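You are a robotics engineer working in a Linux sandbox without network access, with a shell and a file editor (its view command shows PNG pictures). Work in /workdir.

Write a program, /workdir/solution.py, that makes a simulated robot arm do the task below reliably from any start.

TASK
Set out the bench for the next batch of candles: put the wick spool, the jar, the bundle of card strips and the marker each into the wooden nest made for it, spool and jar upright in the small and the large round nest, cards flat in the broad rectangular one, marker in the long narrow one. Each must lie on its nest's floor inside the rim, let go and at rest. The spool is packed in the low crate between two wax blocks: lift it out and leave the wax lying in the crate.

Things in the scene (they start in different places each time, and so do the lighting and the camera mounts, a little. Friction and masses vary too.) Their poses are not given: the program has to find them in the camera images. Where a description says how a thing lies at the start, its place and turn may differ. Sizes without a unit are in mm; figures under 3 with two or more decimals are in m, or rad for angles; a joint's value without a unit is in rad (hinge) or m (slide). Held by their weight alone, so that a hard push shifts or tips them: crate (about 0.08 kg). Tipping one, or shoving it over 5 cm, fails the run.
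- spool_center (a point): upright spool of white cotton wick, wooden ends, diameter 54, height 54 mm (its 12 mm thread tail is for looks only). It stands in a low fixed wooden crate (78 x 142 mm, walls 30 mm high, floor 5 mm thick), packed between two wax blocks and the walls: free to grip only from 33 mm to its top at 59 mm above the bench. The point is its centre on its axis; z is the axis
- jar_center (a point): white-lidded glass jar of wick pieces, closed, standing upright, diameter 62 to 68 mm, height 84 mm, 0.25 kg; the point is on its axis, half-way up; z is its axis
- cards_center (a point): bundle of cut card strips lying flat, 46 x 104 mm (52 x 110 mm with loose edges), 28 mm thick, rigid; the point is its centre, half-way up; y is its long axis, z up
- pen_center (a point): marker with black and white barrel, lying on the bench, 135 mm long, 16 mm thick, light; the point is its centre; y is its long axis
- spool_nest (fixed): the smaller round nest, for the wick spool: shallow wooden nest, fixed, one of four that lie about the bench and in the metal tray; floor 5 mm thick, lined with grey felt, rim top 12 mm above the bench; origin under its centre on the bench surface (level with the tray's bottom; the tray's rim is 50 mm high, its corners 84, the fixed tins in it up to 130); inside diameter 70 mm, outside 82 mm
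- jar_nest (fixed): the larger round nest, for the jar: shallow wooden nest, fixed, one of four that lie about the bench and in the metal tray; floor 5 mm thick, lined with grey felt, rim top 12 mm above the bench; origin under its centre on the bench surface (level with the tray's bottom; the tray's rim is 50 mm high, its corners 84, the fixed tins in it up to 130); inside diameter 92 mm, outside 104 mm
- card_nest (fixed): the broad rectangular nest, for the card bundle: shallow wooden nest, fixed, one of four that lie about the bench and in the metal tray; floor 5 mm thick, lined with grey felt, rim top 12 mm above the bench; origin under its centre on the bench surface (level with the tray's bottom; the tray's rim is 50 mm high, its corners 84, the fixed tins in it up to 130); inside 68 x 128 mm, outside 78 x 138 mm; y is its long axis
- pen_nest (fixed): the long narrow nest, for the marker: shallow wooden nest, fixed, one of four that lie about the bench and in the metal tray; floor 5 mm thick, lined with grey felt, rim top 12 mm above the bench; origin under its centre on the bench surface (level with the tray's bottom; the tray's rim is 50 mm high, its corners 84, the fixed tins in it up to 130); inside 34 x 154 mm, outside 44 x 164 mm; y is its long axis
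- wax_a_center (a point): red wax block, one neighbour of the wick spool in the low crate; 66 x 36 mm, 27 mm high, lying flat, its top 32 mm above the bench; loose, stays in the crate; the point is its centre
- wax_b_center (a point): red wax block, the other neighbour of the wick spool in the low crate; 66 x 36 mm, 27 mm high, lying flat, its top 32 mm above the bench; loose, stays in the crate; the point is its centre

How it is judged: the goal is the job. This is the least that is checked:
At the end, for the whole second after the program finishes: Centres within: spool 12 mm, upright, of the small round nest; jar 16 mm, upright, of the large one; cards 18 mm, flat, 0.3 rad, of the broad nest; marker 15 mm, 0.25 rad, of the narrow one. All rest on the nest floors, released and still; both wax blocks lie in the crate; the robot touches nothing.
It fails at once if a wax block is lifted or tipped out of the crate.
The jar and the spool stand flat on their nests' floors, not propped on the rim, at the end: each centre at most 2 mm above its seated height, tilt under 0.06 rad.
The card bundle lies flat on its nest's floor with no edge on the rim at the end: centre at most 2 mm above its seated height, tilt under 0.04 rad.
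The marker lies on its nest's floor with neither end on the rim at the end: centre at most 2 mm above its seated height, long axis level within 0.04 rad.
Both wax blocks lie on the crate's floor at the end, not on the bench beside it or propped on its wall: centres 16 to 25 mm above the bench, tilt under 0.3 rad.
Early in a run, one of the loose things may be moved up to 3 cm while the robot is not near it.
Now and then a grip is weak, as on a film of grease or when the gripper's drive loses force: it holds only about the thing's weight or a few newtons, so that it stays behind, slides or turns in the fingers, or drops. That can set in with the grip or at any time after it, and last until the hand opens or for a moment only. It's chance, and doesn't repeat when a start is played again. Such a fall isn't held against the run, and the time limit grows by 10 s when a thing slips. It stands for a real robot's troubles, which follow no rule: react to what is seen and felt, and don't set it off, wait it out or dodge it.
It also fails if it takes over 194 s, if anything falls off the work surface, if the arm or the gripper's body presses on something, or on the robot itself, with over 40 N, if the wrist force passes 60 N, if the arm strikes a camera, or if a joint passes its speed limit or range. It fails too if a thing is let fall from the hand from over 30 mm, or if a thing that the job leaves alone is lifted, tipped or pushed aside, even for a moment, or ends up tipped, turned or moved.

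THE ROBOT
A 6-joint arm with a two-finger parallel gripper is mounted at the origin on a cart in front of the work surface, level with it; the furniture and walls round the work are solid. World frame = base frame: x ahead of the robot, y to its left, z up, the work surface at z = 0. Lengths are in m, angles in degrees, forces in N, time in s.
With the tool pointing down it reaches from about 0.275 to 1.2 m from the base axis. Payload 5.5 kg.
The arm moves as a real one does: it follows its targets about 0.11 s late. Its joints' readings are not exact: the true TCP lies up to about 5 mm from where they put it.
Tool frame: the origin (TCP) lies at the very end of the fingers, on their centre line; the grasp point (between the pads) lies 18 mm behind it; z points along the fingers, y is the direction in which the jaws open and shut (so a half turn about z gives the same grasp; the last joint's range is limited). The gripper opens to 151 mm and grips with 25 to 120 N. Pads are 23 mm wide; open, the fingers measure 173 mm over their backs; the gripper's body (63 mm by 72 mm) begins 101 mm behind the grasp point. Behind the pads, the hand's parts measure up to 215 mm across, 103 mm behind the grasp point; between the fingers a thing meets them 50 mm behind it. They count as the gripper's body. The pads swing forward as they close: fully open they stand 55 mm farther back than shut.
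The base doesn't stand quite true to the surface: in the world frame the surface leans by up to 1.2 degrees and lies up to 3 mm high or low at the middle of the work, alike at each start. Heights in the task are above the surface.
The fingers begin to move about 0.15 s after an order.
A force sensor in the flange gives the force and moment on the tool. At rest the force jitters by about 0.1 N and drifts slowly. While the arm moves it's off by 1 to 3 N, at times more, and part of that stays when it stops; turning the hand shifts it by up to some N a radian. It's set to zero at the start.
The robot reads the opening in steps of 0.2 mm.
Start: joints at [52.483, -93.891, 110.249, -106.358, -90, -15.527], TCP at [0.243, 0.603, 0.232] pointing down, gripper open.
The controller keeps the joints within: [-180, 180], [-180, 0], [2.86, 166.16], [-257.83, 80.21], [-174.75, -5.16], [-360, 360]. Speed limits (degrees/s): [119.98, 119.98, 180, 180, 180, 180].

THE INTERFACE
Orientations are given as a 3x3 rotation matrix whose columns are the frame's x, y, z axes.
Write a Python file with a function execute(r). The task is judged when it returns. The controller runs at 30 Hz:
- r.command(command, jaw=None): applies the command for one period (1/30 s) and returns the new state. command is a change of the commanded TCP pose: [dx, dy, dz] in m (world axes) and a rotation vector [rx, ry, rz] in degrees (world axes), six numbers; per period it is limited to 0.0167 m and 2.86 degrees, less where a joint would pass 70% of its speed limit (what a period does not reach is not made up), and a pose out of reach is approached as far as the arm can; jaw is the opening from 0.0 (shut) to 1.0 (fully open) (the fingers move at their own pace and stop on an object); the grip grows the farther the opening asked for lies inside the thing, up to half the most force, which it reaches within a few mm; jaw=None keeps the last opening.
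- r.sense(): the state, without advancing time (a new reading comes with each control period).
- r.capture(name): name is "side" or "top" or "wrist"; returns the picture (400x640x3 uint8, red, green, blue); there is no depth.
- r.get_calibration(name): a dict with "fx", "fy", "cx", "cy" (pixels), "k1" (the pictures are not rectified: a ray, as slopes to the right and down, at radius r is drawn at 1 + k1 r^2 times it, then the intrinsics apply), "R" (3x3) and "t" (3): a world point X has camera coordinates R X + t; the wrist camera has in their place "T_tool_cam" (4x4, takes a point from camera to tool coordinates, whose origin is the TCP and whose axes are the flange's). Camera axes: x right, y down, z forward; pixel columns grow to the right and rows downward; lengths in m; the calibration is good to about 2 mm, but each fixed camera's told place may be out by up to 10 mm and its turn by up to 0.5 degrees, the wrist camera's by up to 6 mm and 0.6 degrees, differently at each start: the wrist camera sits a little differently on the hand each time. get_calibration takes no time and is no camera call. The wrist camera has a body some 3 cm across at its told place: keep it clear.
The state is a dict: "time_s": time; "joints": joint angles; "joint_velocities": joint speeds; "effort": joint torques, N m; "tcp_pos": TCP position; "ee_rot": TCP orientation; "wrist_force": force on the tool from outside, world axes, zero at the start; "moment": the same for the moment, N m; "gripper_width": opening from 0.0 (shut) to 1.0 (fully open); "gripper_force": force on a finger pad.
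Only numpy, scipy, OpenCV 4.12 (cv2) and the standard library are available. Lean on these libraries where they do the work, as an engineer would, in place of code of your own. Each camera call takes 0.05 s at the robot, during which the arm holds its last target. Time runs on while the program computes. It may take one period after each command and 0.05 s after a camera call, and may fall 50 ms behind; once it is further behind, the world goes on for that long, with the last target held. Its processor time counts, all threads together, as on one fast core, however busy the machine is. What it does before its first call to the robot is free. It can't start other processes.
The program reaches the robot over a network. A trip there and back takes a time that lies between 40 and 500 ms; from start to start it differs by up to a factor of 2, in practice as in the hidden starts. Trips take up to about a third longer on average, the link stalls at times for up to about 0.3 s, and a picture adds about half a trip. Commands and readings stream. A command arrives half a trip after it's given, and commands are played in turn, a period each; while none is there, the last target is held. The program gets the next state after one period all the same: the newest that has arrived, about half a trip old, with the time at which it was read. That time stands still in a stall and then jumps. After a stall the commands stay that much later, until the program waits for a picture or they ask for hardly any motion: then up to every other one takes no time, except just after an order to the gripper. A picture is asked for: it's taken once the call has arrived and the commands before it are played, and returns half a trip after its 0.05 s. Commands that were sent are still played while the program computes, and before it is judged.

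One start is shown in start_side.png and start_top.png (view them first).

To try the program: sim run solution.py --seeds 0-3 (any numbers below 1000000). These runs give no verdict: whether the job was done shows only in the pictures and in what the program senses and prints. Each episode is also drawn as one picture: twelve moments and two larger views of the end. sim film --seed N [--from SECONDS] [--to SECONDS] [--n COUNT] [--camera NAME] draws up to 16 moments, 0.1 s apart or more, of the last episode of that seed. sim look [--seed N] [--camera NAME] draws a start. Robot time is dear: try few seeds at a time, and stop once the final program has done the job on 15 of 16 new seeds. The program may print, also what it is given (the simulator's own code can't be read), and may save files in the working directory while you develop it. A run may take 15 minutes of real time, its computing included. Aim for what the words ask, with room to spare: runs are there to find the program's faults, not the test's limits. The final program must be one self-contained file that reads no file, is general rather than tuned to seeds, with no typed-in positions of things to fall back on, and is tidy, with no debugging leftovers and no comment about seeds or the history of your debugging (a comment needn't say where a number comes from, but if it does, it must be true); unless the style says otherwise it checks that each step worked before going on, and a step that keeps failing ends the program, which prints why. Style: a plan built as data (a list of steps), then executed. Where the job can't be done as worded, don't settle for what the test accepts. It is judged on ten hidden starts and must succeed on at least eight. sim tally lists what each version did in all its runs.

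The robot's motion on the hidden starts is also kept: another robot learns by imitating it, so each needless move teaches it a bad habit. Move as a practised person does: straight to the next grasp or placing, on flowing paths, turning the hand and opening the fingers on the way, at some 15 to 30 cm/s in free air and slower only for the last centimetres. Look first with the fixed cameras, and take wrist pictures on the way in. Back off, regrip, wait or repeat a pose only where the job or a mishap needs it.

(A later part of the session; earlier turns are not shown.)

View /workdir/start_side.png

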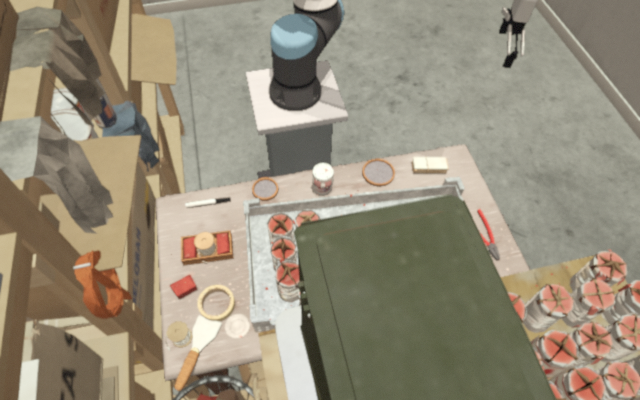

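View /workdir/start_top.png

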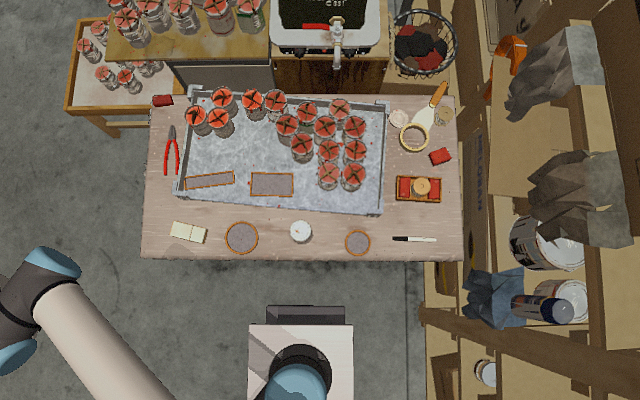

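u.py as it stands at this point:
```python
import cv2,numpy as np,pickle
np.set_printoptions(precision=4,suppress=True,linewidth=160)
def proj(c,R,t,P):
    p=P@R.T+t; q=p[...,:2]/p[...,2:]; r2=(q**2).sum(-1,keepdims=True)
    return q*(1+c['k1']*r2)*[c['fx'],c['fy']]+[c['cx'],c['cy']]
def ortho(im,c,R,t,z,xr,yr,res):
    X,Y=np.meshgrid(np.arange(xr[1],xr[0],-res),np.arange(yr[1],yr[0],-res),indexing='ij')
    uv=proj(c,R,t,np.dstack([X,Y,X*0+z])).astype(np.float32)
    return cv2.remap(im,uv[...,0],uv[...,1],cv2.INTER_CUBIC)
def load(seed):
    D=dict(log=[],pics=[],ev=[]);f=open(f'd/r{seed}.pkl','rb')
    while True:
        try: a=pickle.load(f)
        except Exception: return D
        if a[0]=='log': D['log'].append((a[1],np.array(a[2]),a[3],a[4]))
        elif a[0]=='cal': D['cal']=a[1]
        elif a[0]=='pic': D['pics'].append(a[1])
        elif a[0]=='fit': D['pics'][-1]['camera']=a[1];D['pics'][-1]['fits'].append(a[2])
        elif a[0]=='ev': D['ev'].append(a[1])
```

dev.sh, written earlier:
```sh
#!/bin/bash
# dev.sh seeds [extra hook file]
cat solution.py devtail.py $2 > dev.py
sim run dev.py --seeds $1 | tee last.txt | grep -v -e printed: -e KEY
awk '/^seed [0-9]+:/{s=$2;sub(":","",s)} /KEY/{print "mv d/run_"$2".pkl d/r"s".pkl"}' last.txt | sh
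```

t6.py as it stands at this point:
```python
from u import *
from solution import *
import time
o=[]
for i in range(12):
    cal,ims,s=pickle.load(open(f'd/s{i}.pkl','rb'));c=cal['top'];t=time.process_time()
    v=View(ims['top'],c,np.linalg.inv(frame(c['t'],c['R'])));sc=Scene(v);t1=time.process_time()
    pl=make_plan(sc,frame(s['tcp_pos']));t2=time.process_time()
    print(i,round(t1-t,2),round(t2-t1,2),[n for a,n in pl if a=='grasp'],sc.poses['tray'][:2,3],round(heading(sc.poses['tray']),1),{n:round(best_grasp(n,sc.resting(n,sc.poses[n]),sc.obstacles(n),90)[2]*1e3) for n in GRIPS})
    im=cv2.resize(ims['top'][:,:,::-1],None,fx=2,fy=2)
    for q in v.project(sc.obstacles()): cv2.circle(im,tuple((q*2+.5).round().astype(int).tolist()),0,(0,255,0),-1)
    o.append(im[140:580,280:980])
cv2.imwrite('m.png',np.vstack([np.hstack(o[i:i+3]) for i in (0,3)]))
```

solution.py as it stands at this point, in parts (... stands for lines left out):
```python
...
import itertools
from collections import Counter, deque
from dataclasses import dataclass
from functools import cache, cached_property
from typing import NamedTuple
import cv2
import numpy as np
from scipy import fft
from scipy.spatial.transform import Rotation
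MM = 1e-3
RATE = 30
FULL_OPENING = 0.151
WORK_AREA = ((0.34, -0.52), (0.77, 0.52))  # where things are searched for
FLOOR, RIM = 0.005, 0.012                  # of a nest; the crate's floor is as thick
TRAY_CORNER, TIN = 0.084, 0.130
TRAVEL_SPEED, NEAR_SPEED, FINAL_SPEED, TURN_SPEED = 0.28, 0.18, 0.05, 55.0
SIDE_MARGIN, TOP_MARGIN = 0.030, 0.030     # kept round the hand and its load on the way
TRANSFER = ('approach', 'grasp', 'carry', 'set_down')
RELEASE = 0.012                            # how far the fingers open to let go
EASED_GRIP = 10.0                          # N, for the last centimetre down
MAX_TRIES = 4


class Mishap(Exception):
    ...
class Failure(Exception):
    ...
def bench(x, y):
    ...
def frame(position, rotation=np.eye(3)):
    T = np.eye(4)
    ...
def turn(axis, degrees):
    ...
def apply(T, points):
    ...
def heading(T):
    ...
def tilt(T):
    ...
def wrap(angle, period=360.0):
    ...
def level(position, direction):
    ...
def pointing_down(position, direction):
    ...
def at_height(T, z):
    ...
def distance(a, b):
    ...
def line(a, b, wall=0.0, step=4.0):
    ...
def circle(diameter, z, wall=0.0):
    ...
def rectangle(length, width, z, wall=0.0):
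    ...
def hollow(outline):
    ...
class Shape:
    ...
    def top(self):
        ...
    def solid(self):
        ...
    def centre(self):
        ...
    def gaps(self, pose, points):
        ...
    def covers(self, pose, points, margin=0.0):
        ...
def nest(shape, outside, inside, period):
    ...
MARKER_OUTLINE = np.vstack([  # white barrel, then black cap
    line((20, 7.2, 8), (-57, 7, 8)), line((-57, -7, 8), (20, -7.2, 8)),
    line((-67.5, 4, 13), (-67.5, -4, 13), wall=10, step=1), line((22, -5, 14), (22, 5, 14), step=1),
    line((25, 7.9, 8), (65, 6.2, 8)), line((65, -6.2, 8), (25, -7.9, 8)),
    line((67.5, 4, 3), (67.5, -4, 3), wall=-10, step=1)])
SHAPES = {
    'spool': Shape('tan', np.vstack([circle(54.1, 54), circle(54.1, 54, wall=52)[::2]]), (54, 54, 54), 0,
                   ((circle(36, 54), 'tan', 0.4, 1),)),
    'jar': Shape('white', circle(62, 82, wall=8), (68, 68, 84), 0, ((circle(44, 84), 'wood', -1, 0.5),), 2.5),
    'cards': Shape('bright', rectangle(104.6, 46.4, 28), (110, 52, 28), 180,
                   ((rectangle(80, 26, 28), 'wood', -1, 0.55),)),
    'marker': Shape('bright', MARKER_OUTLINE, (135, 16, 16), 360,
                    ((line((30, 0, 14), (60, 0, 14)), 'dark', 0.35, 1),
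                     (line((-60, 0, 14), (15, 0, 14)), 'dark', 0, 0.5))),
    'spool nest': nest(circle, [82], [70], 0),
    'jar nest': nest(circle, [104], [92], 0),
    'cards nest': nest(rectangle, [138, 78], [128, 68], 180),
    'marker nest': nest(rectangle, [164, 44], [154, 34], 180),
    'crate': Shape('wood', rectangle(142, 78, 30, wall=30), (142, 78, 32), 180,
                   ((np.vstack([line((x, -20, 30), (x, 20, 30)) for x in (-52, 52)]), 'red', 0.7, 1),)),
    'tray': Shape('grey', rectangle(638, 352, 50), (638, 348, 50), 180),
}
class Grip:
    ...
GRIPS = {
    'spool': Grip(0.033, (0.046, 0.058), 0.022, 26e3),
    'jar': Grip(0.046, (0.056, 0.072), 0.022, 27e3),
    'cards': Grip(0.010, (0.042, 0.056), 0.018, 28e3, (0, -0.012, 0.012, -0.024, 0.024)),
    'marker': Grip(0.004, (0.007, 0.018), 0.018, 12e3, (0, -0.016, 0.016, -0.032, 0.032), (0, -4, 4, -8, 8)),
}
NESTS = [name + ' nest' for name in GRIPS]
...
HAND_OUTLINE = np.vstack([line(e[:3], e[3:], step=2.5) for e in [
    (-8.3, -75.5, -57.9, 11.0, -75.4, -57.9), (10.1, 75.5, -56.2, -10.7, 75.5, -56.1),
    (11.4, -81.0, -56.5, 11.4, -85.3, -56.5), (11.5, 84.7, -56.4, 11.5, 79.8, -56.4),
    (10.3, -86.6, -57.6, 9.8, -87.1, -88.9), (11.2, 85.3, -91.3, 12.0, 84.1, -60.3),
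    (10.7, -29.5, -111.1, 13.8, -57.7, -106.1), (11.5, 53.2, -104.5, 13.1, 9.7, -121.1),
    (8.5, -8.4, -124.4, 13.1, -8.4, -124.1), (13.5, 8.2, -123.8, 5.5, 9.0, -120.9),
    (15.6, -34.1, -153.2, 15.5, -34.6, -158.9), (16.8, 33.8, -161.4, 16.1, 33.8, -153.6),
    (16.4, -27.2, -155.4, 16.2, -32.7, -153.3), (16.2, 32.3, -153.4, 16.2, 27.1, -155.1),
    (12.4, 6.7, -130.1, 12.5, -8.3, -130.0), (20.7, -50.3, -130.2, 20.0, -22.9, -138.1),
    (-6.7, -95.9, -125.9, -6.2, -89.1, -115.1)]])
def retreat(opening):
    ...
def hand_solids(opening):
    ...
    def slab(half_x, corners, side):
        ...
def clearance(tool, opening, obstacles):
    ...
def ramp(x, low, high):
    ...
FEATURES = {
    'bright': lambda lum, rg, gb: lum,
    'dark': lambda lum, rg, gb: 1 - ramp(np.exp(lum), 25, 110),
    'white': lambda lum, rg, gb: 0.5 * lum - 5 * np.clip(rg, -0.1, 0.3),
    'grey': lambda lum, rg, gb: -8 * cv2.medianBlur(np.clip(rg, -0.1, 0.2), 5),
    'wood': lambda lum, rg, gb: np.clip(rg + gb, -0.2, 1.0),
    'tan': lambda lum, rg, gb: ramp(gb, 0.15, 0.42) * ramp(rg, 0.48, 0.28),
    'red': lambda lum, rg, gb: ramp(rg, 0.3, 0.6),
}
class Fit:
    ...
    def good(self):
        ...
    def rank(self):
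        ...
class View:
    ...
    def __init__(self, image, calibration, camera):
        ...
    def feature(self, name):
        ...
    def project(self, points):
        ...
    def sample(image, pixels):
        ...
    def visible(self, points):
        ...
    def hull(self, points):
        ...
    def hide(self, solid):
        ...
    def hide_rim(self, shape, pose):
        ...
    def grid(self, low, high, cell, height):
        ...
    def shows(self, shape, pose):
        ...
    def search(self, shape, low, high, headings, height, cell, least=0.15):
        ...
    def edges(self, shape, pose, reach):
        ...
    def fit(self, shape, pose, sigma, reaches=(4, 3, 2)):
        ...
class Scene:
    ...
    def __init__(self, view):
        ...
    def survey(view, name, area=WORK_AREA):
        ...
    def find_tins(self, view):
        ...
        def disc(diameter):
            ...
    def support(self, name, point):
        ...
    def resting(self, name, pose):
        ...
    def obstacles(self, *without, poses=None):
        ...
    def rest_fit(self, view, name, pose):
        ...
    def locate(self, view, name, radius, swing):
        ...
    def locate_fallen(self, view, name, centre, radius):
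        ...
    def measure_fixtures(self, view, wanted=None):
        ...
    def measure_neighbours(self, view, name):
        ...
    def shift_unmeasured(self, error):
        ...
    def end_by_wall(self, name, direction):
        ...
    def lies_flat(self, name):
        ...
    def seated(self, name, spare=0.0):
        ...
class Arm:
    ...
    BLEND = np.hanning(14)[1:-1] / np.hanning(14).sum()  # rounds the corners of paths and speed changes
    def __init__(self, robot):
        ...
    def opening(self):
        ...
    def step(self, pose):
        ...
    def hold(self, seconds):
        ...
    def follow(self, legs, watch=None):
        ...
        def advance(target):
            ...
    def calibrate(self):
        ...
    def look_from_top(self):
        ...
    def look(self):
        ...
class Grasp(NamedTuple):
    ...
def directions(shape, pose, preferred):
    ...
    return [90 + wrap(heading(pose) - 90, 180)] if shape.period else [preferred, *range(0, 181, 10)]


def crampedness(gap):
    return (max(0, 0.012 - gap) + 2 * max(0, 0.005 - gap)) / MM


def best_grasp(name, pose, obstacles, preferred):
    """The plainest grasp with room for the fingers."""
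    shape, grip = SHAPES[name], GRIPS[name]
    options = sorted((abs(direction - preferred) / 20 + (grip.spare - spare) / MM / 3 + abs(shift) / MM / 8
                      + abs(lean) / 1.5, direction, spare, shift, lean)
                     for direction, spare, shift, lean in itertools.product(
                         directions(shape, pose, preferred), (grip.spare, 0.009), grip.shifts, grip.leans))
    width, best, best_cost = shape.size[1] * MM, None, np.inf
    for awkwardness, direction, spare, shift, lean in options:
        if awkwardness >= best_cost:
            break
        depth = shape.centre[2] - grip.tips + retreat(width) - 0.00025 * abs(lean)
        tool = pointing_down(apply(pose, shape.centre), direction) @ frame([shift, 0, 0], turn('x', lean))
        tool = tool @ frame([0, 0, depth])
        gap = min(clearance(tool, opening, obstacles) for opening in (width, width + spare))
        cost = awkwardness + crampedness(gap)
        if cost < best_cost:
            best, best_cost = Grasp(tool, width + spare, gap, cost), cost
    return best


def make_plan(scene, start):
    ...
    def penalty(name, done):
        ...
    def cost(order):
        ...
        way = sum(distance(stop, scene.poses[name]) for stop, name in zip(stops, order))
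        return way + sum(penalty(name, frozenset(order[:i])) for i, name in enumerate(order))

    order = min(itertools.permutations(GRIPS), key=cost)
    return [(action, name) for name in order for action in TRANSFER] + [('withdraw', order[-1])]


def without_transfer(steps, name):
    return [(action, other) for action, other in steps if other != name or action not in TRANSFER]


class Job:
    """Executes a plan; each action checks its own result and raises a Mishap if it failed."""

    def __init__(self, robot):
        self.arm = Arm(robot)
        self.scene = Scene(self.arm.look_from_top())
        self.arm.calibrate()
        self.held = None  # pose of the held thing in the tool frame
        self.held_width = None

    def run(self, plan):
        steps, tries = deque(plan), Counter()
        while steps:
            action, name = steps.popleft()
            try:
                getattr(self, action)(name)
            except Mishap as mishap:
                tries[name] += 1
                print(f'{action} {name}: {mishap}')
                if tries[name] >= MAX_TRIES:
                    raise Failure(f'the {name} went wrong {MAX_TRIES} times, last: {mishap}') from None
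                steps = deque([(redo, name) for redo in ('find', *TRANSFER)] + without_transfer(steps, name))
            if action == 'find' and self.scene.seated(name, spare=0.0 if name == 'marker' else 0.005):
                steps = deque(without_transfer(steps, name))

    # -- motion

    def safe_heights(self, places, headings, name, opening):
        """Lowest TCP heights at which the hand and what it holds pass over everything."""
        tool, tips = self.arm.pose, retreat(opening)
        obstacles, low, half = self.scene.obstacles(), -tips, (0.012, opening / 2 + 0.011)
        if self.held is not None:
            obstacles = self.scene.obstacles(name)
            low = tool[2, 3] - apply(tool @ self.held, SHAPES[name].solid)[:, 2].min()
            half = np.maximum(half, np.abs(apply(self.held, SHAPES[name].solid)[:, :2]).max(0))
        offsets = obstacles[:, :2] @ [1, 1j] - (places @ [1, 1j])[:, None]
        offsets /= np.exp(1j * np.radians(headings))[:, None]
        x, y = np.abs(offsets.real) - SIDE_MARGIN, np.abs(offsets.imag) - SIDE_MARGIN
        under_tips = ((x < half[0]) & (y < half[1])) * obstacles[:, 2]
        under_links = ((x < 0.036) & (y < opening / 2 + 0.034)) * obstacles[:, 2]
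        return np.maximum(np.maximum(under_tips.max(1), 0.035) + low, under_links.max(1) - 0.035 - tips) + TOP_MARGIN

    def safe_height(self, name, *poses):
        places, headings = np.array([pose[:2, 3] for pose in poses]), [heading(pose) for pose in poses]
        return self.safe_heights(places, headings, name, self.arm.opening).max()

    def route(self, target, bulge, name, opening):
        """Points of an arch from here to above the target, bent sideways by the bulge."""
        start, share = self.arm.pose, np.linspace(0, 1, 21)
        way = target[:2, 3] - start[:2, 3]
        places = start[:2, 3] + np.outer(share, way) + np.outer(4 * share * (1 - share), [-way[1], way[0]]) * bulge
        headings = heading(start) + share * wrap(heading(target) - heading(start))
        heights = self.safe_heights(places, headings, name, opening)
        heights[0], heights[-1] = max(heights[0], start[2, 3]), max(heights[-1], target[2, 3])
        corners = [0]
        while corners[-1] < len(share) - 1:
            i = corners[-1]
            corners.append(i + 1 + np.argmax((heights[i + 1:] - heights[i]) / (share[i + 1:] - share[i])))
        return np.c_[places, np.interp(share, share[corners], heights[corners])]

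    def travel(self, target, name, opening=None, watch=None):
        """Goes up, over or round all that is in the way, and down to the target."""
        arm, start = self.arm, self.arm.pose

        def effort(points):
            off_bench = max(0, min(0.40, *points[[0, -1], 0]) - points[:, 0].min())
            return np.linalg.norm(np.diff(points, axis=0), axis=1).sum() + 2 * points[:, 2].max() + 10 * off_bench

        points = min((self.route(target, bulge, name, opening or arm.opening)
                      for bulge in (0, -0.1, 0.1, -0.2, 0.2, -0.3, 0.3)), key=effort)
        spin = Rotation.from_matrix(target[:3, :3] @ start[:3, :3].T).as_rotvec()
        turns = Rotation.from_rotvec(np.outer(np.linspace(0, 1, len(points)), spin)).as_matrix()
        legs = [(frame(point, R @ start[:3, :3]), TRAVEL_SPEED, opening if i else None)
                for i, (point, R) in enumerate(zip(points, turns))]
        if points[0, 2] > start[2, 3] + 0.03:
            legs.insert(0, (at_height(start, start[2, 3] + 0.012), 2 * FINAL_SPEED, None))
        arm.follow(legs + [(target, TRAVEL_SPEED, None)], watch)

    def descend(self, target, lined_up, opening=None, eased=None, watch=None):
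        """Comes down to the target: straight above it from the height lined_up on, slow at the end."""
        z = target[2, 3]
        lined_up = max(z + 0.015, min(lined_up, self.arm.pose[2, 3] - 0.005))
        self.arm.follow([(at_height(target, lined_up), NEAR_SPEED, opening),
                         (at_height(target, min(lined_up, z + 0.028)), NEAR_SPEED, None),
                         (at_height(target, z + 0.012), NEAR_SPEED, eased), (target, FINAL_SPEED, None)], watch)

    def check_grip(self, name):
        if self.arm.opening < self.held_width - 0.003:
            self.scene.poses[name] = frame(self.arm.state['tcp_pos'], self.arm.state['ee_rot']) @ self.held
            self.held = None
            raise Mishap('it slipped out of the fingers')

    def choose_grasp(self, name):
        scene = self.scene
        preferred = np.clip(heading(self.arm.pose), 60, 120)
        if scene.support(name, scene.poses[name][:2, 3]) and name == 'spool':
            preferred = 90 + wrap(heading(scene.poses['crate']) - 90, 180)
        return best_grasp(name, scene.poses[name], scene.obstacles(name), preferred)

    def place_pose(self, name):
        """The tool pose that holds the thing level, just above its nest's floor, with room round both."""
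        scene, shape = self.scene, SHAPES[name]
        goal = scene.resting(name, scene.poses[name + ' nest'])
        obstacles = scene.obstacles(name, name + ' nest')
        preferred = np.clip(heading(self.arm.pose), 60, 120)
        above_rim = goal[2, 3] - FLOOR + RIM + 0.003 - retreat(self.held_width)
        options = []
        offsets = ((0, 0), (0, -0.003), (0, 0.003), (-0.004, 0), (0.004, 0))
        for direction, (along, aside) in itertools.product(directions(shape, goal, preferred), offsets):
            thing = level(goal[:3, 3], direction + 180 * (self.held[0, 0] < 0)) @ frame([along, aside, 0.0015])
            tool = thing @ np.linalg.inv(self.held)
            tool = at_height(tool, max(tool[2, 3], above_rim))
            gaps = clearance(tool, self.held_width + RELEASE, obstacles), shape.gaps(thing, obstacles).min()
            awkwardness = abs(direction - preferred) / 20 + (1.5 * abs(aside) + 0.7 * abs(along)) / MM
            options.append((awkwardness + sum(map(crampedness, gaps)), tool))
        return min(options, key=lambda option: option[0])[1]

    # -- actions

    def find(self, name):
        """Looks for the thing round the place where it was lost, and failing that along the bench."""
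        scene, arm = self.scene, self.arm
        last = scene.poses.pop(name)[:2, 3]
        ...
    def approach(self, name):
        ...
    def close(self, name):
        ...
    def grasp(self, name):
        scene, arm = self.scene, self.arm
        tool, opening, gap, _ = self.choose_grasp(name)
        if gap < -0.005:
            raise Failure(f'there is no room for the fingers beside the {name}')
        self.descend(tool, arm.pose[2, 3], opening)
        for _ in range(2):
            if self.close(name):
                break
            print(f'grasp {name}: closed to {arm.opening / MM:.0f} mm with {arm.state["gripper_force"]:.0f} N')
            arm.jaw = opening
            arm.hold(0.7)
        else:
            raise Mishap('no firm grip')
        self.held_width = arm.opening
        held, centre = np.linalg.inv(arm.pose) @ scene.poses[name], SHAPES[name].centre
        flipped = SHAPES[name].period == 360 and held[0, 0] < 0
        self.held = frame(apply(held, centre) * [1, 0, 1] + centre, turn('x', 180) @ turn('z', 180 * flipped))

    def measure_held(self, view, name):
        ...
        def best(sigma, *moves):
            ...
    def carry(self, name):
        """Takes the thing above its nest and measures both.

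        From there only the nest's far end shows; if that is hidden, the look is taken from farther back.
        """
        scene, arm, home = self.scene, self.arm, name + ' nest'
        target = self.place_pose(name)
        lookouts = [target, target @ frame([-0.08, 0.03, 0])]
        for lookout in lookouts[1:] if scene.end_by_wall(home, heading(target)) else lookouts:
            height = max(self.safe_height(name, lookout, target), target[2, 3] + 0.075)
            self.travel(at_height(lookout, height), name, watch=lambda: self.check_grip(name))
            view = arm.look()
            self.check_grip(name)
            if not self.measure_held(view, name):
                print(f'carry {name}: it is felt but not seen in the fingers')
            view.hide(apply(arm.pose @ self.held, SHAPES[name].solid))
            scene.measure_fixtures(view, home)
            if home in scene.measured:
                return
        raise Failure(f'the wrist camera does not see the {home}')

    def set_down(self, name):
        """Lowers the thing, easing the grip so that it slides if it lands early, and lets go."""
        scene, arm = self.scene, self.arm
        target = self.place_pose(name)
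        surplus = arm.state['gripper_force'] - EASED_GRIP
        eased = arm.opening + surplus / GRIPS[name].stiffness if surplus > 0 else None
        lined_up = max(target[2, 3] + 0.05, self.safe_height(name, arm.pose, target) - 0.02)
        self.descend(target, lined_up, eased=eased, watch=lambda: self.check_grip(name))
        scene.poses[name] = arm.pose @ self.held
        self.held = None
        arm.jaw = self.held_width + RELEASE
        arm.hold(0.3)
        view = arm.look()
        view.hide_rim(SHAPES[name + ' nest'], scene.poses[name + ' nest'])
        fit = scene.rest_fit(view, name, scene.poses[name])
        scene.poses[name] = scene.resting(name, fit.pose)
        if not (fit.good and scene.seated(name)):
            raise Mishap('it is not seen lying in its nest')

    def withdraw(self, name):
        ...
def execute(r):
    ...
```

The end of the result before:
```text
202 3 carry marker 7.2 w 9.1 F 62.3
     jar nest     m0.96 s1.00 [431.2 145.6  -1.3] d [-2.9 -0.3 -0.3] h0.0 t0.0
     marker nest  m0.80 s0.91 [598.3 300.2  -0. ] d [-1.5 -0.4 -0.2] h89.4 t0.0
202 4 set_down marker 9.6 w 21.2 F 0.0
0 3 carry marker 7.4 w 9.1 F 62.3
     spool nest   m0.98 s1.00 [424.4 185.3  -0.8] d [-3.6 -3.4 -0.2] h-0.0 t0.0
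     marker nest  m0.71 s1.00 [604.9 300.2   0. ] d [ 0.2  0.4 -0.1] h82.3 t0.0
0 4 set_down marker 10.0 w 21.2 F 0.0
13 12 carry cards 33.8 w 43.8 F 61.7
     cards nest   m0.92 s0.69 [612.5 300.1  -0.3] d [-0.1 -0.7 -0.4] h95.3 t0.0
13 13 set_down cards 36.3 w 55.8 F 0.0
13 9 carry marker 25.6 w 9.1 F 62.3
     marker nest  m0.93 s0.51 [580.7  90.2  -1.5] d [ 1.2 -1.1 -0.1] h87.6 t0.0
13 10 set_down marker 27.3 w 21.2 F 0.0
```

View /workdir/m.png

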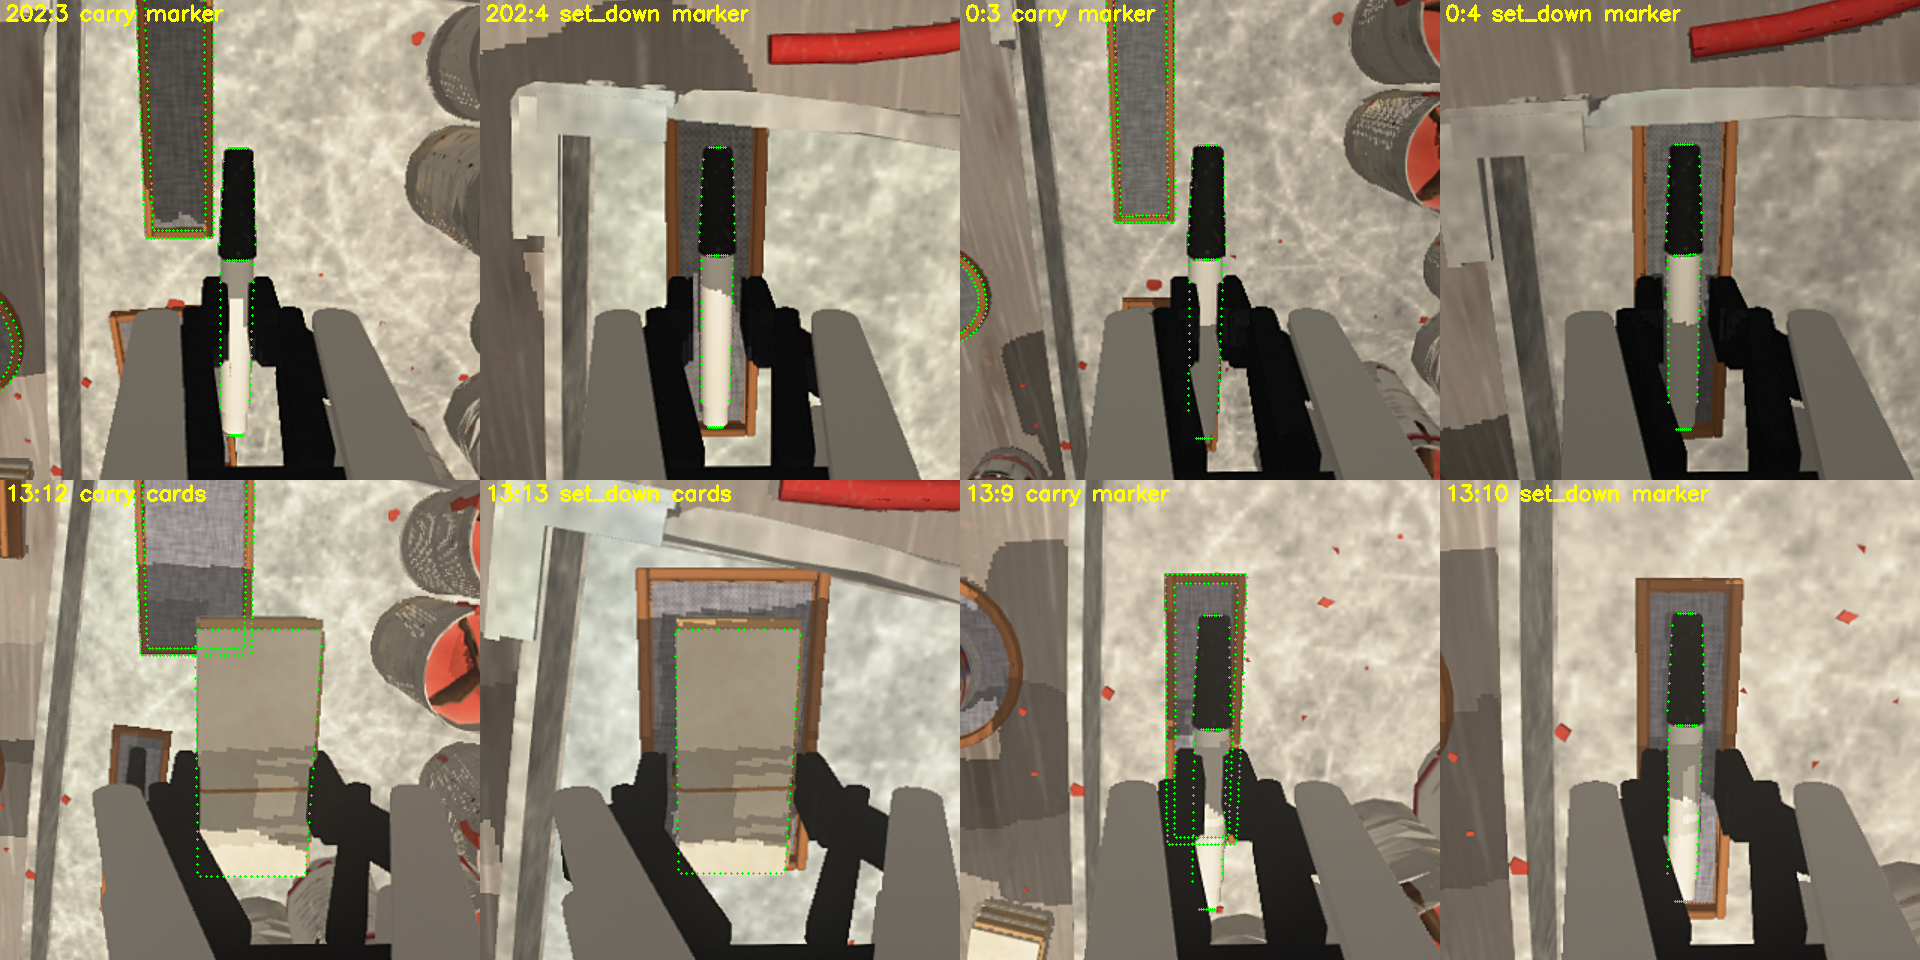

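```bash
cd /workdir && awk 'length>120{print FILENAME": "FNR}' solution.py; md5sum solution.py; sim run solution.py --seeds 204-207 | grep -v printed:
```

```text
a74d574d4439cd51feec4e69903ca024  solution.py
seed 204: ran (37.67 s, 1.1 s of it while the program computed)
  peaks (forces smoothed over 0.04 s; joint_speed as a share of its limit): {'wrist_N': 18.0, 'joint_speed': 0.33}
    All four things lie in their nests.
seed 205: ran (45.48 s, 0.75 s of it while the program computed)
  peaks (forces smoothed over 0.04 s; joint_speed as a share of its limit): {'wrist_N': 17.32, 'joint_speed': 0.31}
    carry jar: it slipped out of the fingers
    carry spool: it slipped out of the fingers
    All four things lie in their nests.
seed 206: ran (34.67 s, 0.76 s of it while the program computed)
  peaks (forces smoothed over 0.04 s; joint_speed as a share of its limit): {'wrist_N': 21.78, 'joint_speed': 0.33}
    All four things lie in their nests.
seed 207: ran (35.68 s, 0.62 s of it while the program computed)
  peaks (forces smoothed over 0.04 s; joint_speed as a share of its limit): {'wrist_N': 20.88, 'joint_speed': 0.35}
    All four things lie in their nests.
seed 204 drawn, picture: /workdir/pics/film_65_204.png
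seed 205 drawn, picture: /workdir/pics/film_65_205.png
seed 206 drawn, picture: /workdir/pics/film_65_206.png
seed 207 drawn, picture: /workdir/pics/film_65_207.png
4 run
```

View /workdir/pics/film_65_205.png

```bash
cd /workdir && sim run solution.py --seeds 208-211 | grep -v printed:
```

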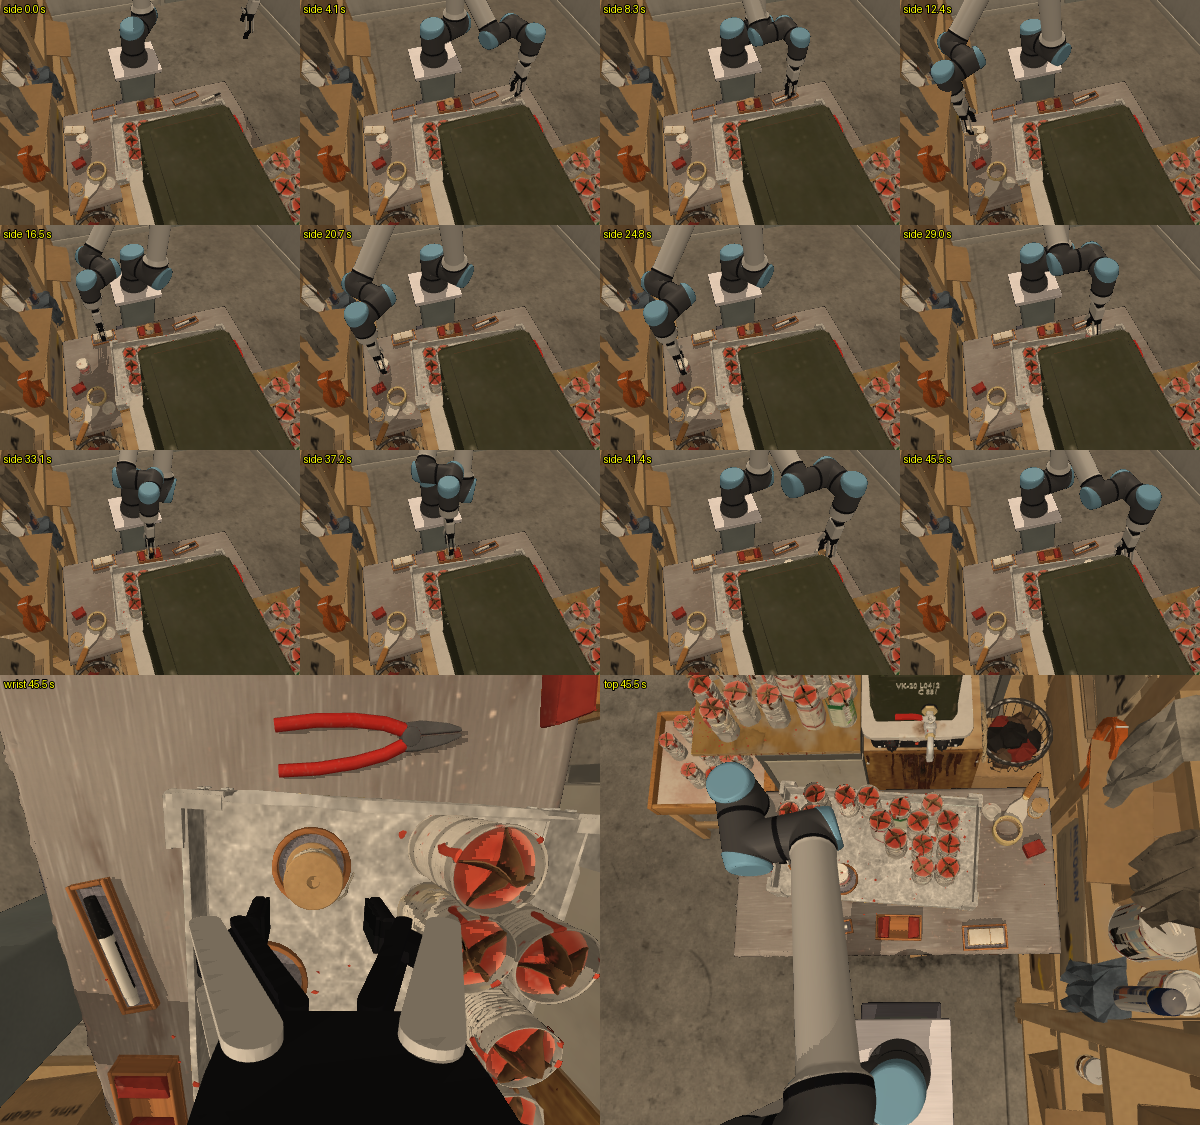

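```text
seed 208: ran (37.72 s, 1.09 s of it while the program computed)
  peaks (forces smoothed over 0.04 s; joint_speed as a share of its limit): {'wrist_N': 20.05, 'joint_speed': 0.41}
    All four things lie in their nests.
seed 209: stopped at 32.37 s: the arm or the gripper's body pressed on something with over 40 N (gripper body on alu_tray_c5) (32.37 s, 1.11 s of it while the program computed)
  peaks (forces smoothed over 0.04 s; joint_speed as a share of its limit): {'wrist_N': 41.33, 'joint_speed': 0.34}
seed 210: ran (40.18 s, 1.15 s of it while the program computed)
  peaks (forces smoothed over 0.04 s; joint_speed as a share of its limit): {'wrist_N': 20.08, 'joint_speed': 0.34}
    All four things lie in their nests.
seed 211: ran (38.86 s, 0.53 s of it while the program computed)
  peaks (forces smoothed over 0.04 s; joint_speed as a share of its limit): {'wrist_N': 18.68, 'joint_speed': 0.35}
    All four things lie in their nests.
seed 208 drawn, picture: /workdir/pics/film_69_208.png
seed 209 drawn, picture: /workdir/pics/film_69_209.png
seed 210 drawn, picture: /workdir/pics/film_69_210.png
seed 211 drawn, picture: /workdir/pics/film_69_211.png
4 run
```

View /workdir/pics/film_69_209.png

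```bash
cd /workdir && sim film --seed 209 --from 30.8 --to 32.37 --n 12 --camera wrist
```

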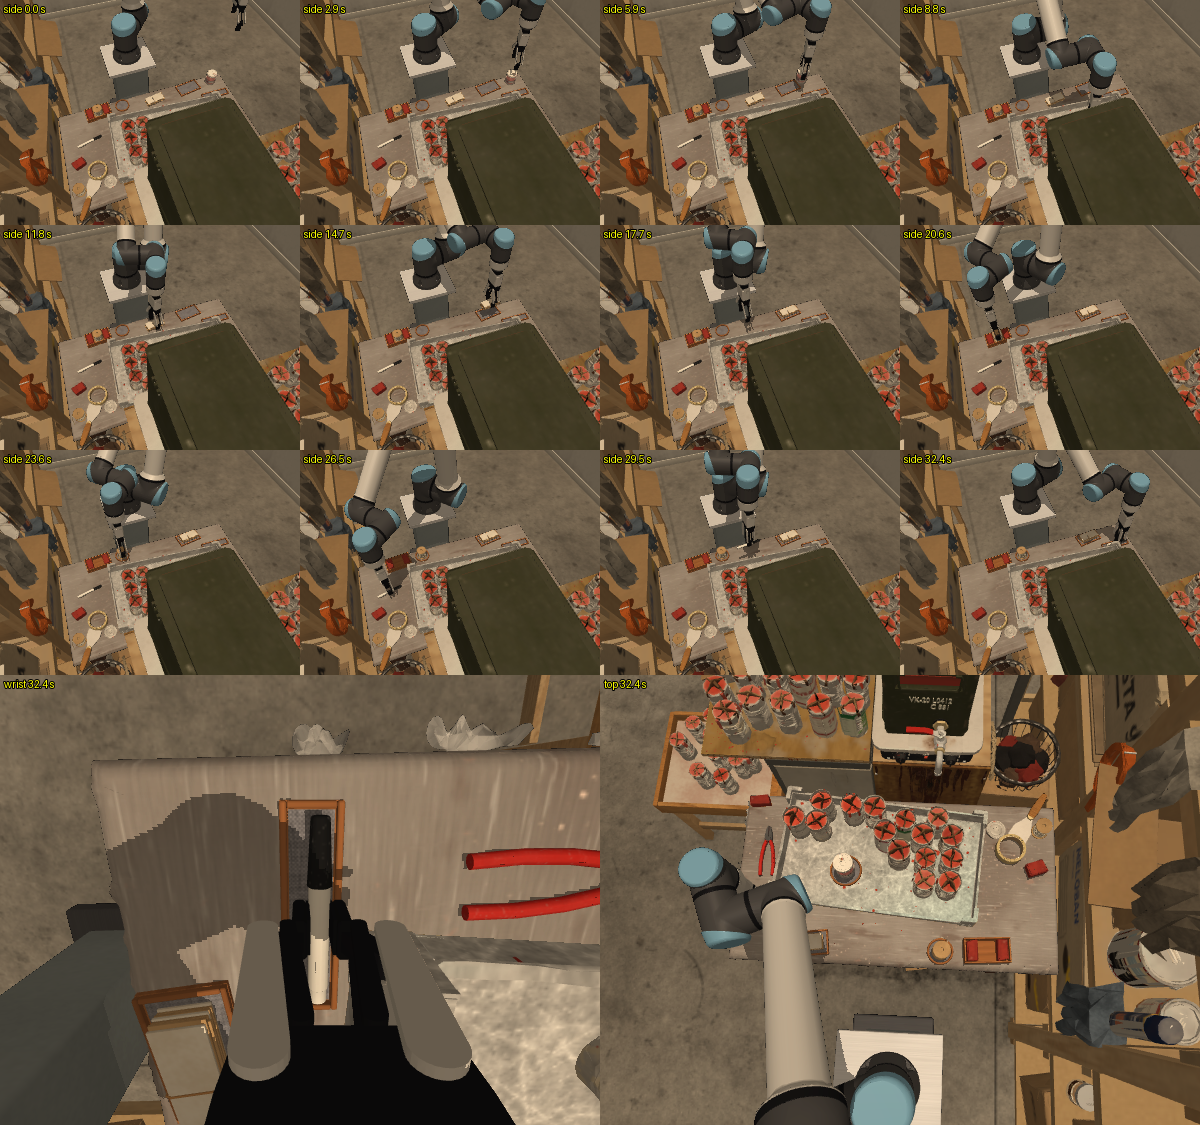

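```text
picture: /workdir/pics/part_4_209.png
```

```bash
cd /workdir && ./dev.sh 209; cat > t14.py <<'E'
from u import *
from solution import *
D=load(209);e=D['ev'][-1];print(e[0])
sc=Scene.__new__(Scene);sc.poses=dict(e[2]);sc.tins=e[6]
for k,v in e[2].items(): print(k,(v[:3,3]*1e3).round(1),round(heading(v),1))
for l in D['log'][-14::2]: print(l[0],l[3]['tcp_pos']*1e3,l[3]['wrist_force'].round(1),round(l[3]['gripper_width']*151,1),round(l[2]*151,1))
s=D['log'][-1][3];T=frame(s['tcp_pos'],s['ee_rot']);print(T,e[3]);ob=sc.obstacles('marker','marker nest')
for w in(.009,.013,.021): print(w,clearance(T,w,ob))
L=apply(np.linalg.inv(T),ob[ob[:,2]>.07])*1e3;print(L[np.argsort(np.hypot(L[:,0],L[:,1]))[:8]].round())
o=[]
for p in D['pics'][-1:]:
    v=View(p['im'],D['cal']['wrist'],p['camera']);im=cv2.resize(p['im'][:,:,::-1],None,fx=2.5,fy=2.5)
    for q in v.project(ob): cv2.circle(im,tuple(((q+.5)*2.5-.5).round().astype(int).tolist()),1,(0,255,0),-1)
cv2.imwrite('m2.png',im)
E
python3 t14.py
```

View /workdir/m2.png

```text
seed 209: stopped at 31.97 s: the arm or the gripper's body pressed on something with over 40 N (gripper body on alu_tray_c5) (31.97 s, 0.71 s of it while the program computed)
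  peaks (forces smoothed over 0.04 s; joint_speed as a share of its limit): {'wrist_N': 40.18, 'joint_speed': 0.34}
seed 209 drawn, picture: /workdir/pics/film_70_209.png
1 run
set_down marker
tray [681.1  57.1  -1.7] 85.1
spool nest [ 398.4 -146.6   -3.1] -0.0
jar nest [647.6 164.8  -0.8] 0.0
cards nest [406.7 272.7  -0. ] 97.4
marker nest [506.  406.4   0.9] 88.6
crate [ 406.2 -289.8   -4.1] 93.3
jar [647.6 166.2   4.2] 68.0
cards [406.7 272.7   5. ] 97.4
marker [ 566.6 -372.1   -4.7] 101.4
spool [ 398.4 -146.5    1.9] 93.3
set_down marker [506.7536 410.0042  93.1128] [-1.3  0.2  0.1] 9.1 2.0
set_down marker [506.8    409.9837  81.7216] [-1.   0.2 -0.6] 9.1 2.0
set_down marker [506.7589 409.9527  71.2978] [-0.7  0.   0.7] 9.1 13.4
set_down marker [506.6894 409.9157  57.9335] [-0.8 -0.2 -0.9] 9.1 13.4
set_down marker [506.5424 409.8389  47.2584] [-1.5  0.7 -0.7] 9.1 13.4
set_down marker [506.5228 409.8271  37.6685] [-0.4  0.3 -0.6] 9.1 13.4
set_down marker [506.4471 409.7927  29.9344] [-0.2  0.3 -0.6] 10.8 13.4
[[ 0.0253  0.9997 -0.0006  0.5064]
 [ 0.9997 -0.0253 -0.0003  0.4098]
 [-0.0003 -0.0006 -1.      0.0268]
 [ 0.      0.      0.      1.    ]] [[ 1.     -0.      0.      0.0005]
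 [-0.     -1.     -0.     -0.0006]
 [ 0.      0.     -1.      0.0036]
 [ 0.      0.      0.      1.    ]]
0.009 0.004602582404048072
0.013 0.004803273045657953
0.021 0.0051846411337797115
[[-21.  29. -56.]
 [-19.  31. -56.]
 [-25.  29. -56.]
 [-19.  33. -56.]
 [-19.  36. -56.]
 [-29.  29. -56.]
 [-20.  38. -56.]
 [-33.  28. -56.]]
```

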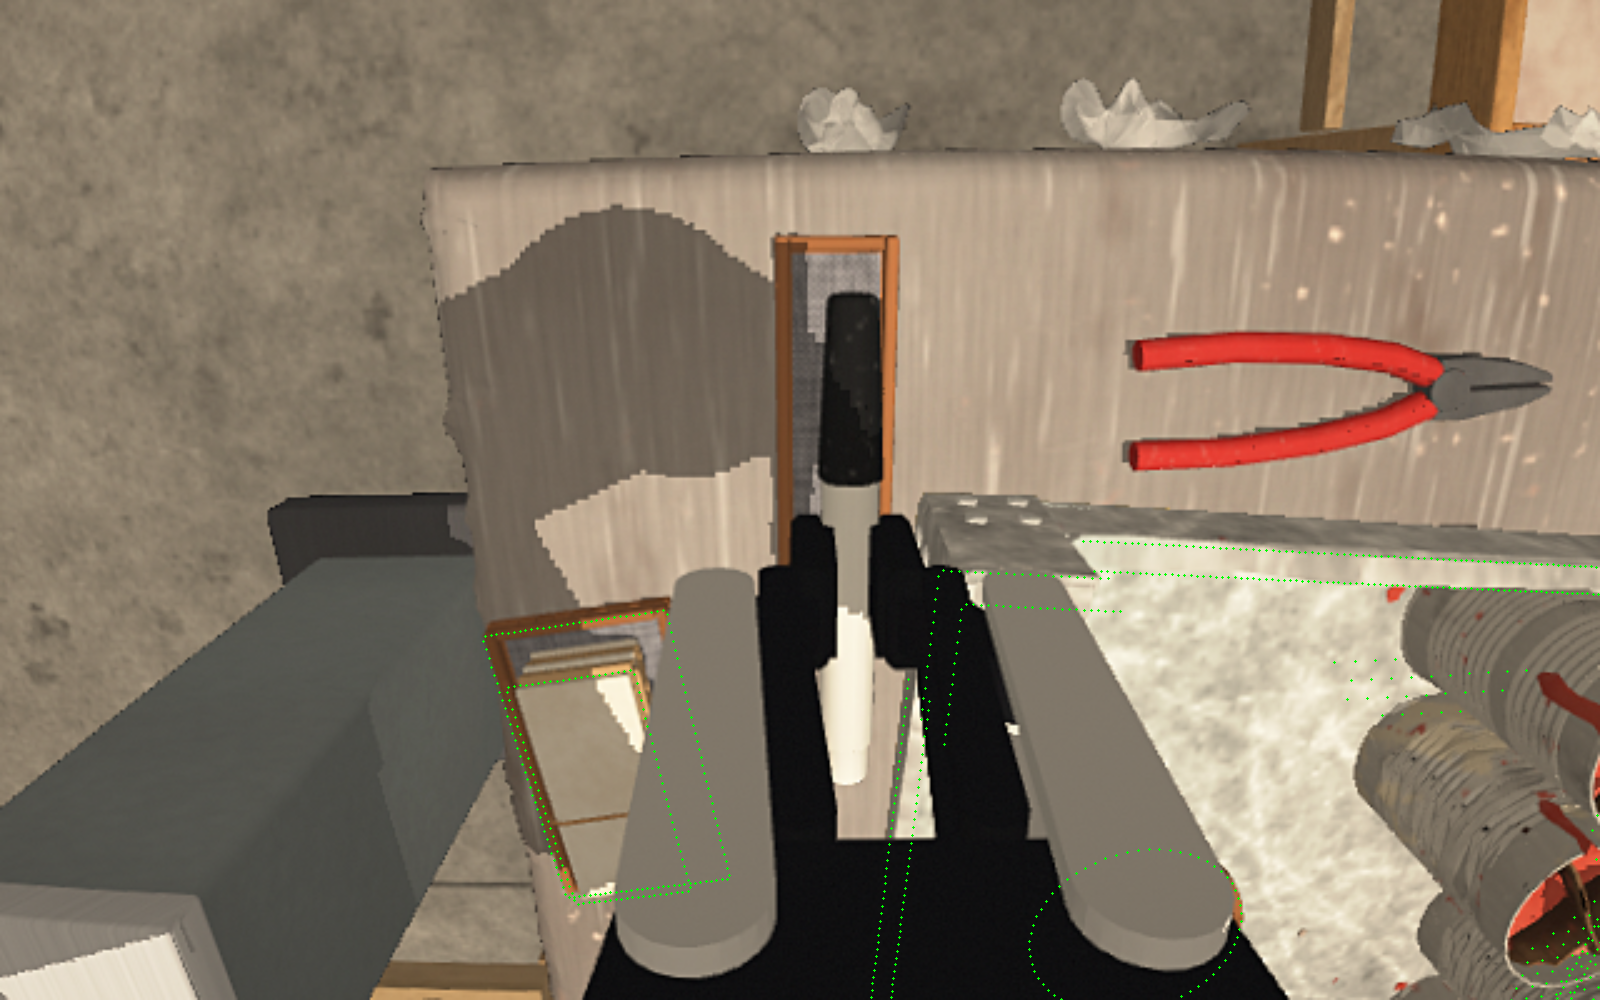

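```bash
cd /workdir && cp solution.py d/old/sol_v15.py && python3 - <<'E'
exec(open('ed.py').read())
between("def best_grasp(","def without_transfer",'''def grasp_pose(name, pose, direction, shift, lean=0):
    shape = SHAPES[name]
    depth = shape.centre[2] - GRIPS[name].tips + retreat(shape.size[1] * MM) - 0.00025 * abs(lean)
    tool = pointing_down(apply(pose, shape.centre), direction) @ frame([shift, 0, 0], turn('x', lean))
    return tool @ frame([0, 0, depth])


def best_grasp(scene, name, poses, preferred):
    """The plainest grasp with room for the hand, both where the thing lies and in its nest."""
    shape, grip, pose = SHAPES[name], GRIPS[name], poses[name]
    width, goal = shape.size[1] * MM, scene.resting(name, poses[name + ' nest'])
    obstacles, round_nest = scene.obstacles(name, poses=poses), scene.obstacles(name, name + ' nest', poses=poses)
    in_nest = {shift: crampedness(max(clearance(grasp_pose(name, goal, direction, shift), width + RELEASE, round_nest)
                                      for direction in directions(shape, goal, preferred)[::2]))
               for shift in grip.shifts}
    options = sorted((abs(direction - preferred) / 20 + (grip.spare - spare) / MM / 3 + abs(shift) / MM / 8
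                      + abs(lean) / 1.5 + in_nest[shift], direction, spare, shift, lean)
                     for direction, spare, shift, lean in itertools.product(
                         directions(shape, pose, preferred), (grip.spare, 0.009), grip.shifts, grip.leans))
    best = None
    for awkwardness, direction, spare, shift, lean in options:
        if best and awkwardness >= best.cost:
            break
        tool = grasp_pose(name, pose, direction, shift, lean)
        gap = min(clearance(tool, opening, obstacles) for opening in (width, width + spare))
        if not best or awkwardness + crampedness(gap) < best.cost:
            best = Grasp(tool, width + spare, gap, awkwardness + crampedness(gap))
    return best


def make_plan(scene, start):
    """The steps, in the order that has room for the hand and the shortest way."""

    @cache
    def penalty(name, done):
        poses = {**scene.poses, **{other: scene.resting(other, scene.poses[other + ' nest']) for other in done}}
        grasp = best_grasp(scene, name, poses, 90)
        return 0.08 * grasp.cost + 5 * max(0, 0.04 - grasp.gap)

    def cost(order):
        stops = [start] + [scene.poses[name + ' nest'] for name in order]
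        way = sum(distance(stop, scene.poses[name]) for stop, name in zip(stops, order))
        return way + sum(penalty(name, frozenset(order[:i])) for i, name in enumerate(order))

    order = min(itertools.permutations(GRIPS), key=cost)
    return [(action, name) for name in order for action in TRANSFER] + [('withdraw', order[-1])]


''')
rep("return best_grasp(name, scene.poses[name], scene.obstacles(name), preferred)","return best_grasp(scene, name, scene.poses, preferred)")
between("    def place_pose(self","    # -- actions",'''    def choose_placing(self, name):
        """The tool pose that holds the thing level just above its nest's floor, and the room round the hand."""
        scene, shape = self.scene, SHAPES[name]
        goal = scene.resting(name, scene.poses[name + ' nest'])
        obstacles = scene.obstacles(name, name + ' nest')
        preferred = np.clip(heading(self.arm.pose), 60, 120)
        above_rim = goal[2, 3] - FLOOR + RIM + 0.003 - retreat(self.held_width)
        offsets, options = ((0, 0), (0, -0.003), (0, 0.003), (-0.004, 0), (0.004, 0)), []
        for direction, (along, aside), lean in itertools.product(
                directions(shape, goal, preferred), offsets, GRIPS[name].leans):
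            thing = level(goal[:3, 3], direction + 180 * (self.held[0, 0] < 0)) @ frame([along, aside, 0.0015])
            tool = thing @ frame(shape.centre, turn('x', lean)) @ np.linalg.inv(self.held @ frame(shape.centre))
            tool = at_height(tool, max(tool[2, 3], above_rim + 0.0003 * abs(lean)))
            gap = clearance(tool, self.held_width + RELEASE, obstacles)
            awkwardness = abs(direction - preferred) / 20 + (1.5 * abs(aside) + 0.7 * abs(along)) / MM + abs(lean) / 2
            options.append((awkwardness + crampedness(gap) + crampedness(shape.gaps(thing, obstacles).min()), tool, gap))
        return min(options, key=lambda option: option[0])[1:]

''')
rep("""        target = self.place_pose(name)
        lookouts""","""        target, _ = self.choose_placing(name)
        lookouts""")
rep("""        target = self.place_pose(name)
        surplus""","""        target, gap = self.choose_placing(name)
        if gap < LEAST_GAP:
            raise Failure(f'there is no room for the hand at the {name} nest')
        surplus""")
rep("if gap < -0.005:","if gap < LEAST_GAP:")
rep("TRANSFER = (","LEAST_GAP = -0.004                         # an overlap of hand and neighbour within the error of their poses\nTRANSFER = (")
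save()
E
cat > t15.py <<'E'
from u import *
from solution import *
import glob,time,sys
c=pickle.load(open('d/s0.pkl','rb'))[0]['top']
cam=np.mean([np.linalg.inv(frame(k['t'],k['R'])) for k in [pickle.load(open(f'd/s{i}.pkl','rb'))[0]['top'] for i in range(12)]],0);U,_,V=np.linalg.svd(cam[:3,:3]);cam[:3,:3]=U@V
ims=[(str(i),pickle.load(open(f'd/s{i}.pkl','rb'))[1]['top']) for i in range(12)]+[(f[3:-4],cv2.imread(f)[:,:,::-1]) for f in sorted(glob.glob('d/t[13]*.png'))]+[(str(s),load(s)['pics'][0]['im']) for s in (12,13,14,15,16,17,18,19,202,209)]
class A: pass
ts=[]
for k,im in ims:
    try: sc=Scene(View(im,c,cam))
    except Failure as e: print(k,'FAIL',e);continue
    j=Job.__new__(Job);j.scene=sc;j.arm=A();j.arm.pose=pointing_down([.24,.6,.2],90);o=[];t=time.process_time();pl=make_plan(sc,j.arm.pose);ts.append(time.process_time()-t)
    for a,n in pl:
        if a!='grasp': continue
        g=j.choose_grasp(n);j.arm.pose=g.tool;held=np.linalg.inv(g.tool)@sc.poses[n];ce=SHAPES[n].centre
        j.held=frame(apply(held,ce)*[1,0,1]+ce,turn('x',180)@turn('z',180*(SHAPES[n].period==360 and held[0,0]<0)));j.held_width={'marker':.009,'cards':.044,'jar':.062,'spool':.051}[n]
        T,gap=j.choose_placing(n);j.arm.pose=T;sc.poses[n]=sc.resting(n,T@j.held)
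        if min(g.gap,gap)<.009 or abs(j.held[0,3])>.003: o.append('%s pick %.0f (lean %.0f) place %.0f (lean %.0f) shift %.0f'%(n,g.gap*1e3,tilt(g.tool),gap*1e3,tilt(T),j.held[0,3]*1e3))
    if o: print(k,o)
print(len(ims),'plan s',np.mean(ts),max(ts))
E
python3 t15.py; awk 'length>120{print FILENAME": "FNR}' solution.py; sim look --help 2>&1 | head
```

```text
7 ['cards pick 6 (lean 0) place 16 (lean 0) shift 0']
10 ['cards pick 39 (lean 0) place 9 (lean 0) shift -24']
100 ['cards pick 17 (lean 0) place 13 (lean 0) shift -24']
101 ['marker pick 25 (lean 0) place 48 (lean 0) shift -16']
104 ['cards pick 16 (lean 0) place 20 (lean 0) shift 12']
107 ['marker pick 13 (lean 0) place 32 (lean 0) shift 16']
112 ['cards pick 41 (lean 0) place 15 (lean 0) shift -24']
114 ['marker pick 13 (lean 4) place 15 (lean 0) shift 32']
119 ['cards pick 22 (lean 0) place 15 (lean 0) shift -12']
121 ['cards pick 8 (lean 0) place 65 (lean 0) shift -24']
122 ['marker pick 13 (lean 0) place 55 (lean 0) shift -16']
124 ['cards pick 40 (lean 0) place 11 (lean 0) shift -24']
127 ['cards pick 35 (lean 0) place 6 (lean 0) shift 24']
129 ['cards pick 43 (lean 0) place 15 (lean 0) shift -12']
130 ['cards pick 5 (lean 0) place 26 (lean 0) shift -24']
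135 ['cards pick 26 (lean 0) place 22 (lean 0) shift 12']
138 ['cards pick 11 (lean 0) place 17 (lean 0) shift 12']
13 ['cards pick 13 (lean 0) place 33 (lean 0) shift 24']
18 ['cards pick 2 (lean 0) place 10 (lean 0) shift 24']
19 ['cards pick 12 (lean 0) place 22 (lean 0) shift -12']
202 ['cards pick 6 (lean 0) place 28 (lean 0) shift -0']
209 ['marker pick 60 (lean 0) place 13 (lean 0) shift -16']
62 plan s 0.19107772285483954 0.48565986099999936
solution.py: 843
usage: sim look [-h] [--seed SEED] [--camera CAMERA]

options:
  -h, --help       show this help message and exit
  --seed SEED
  --camera CAMERA
```

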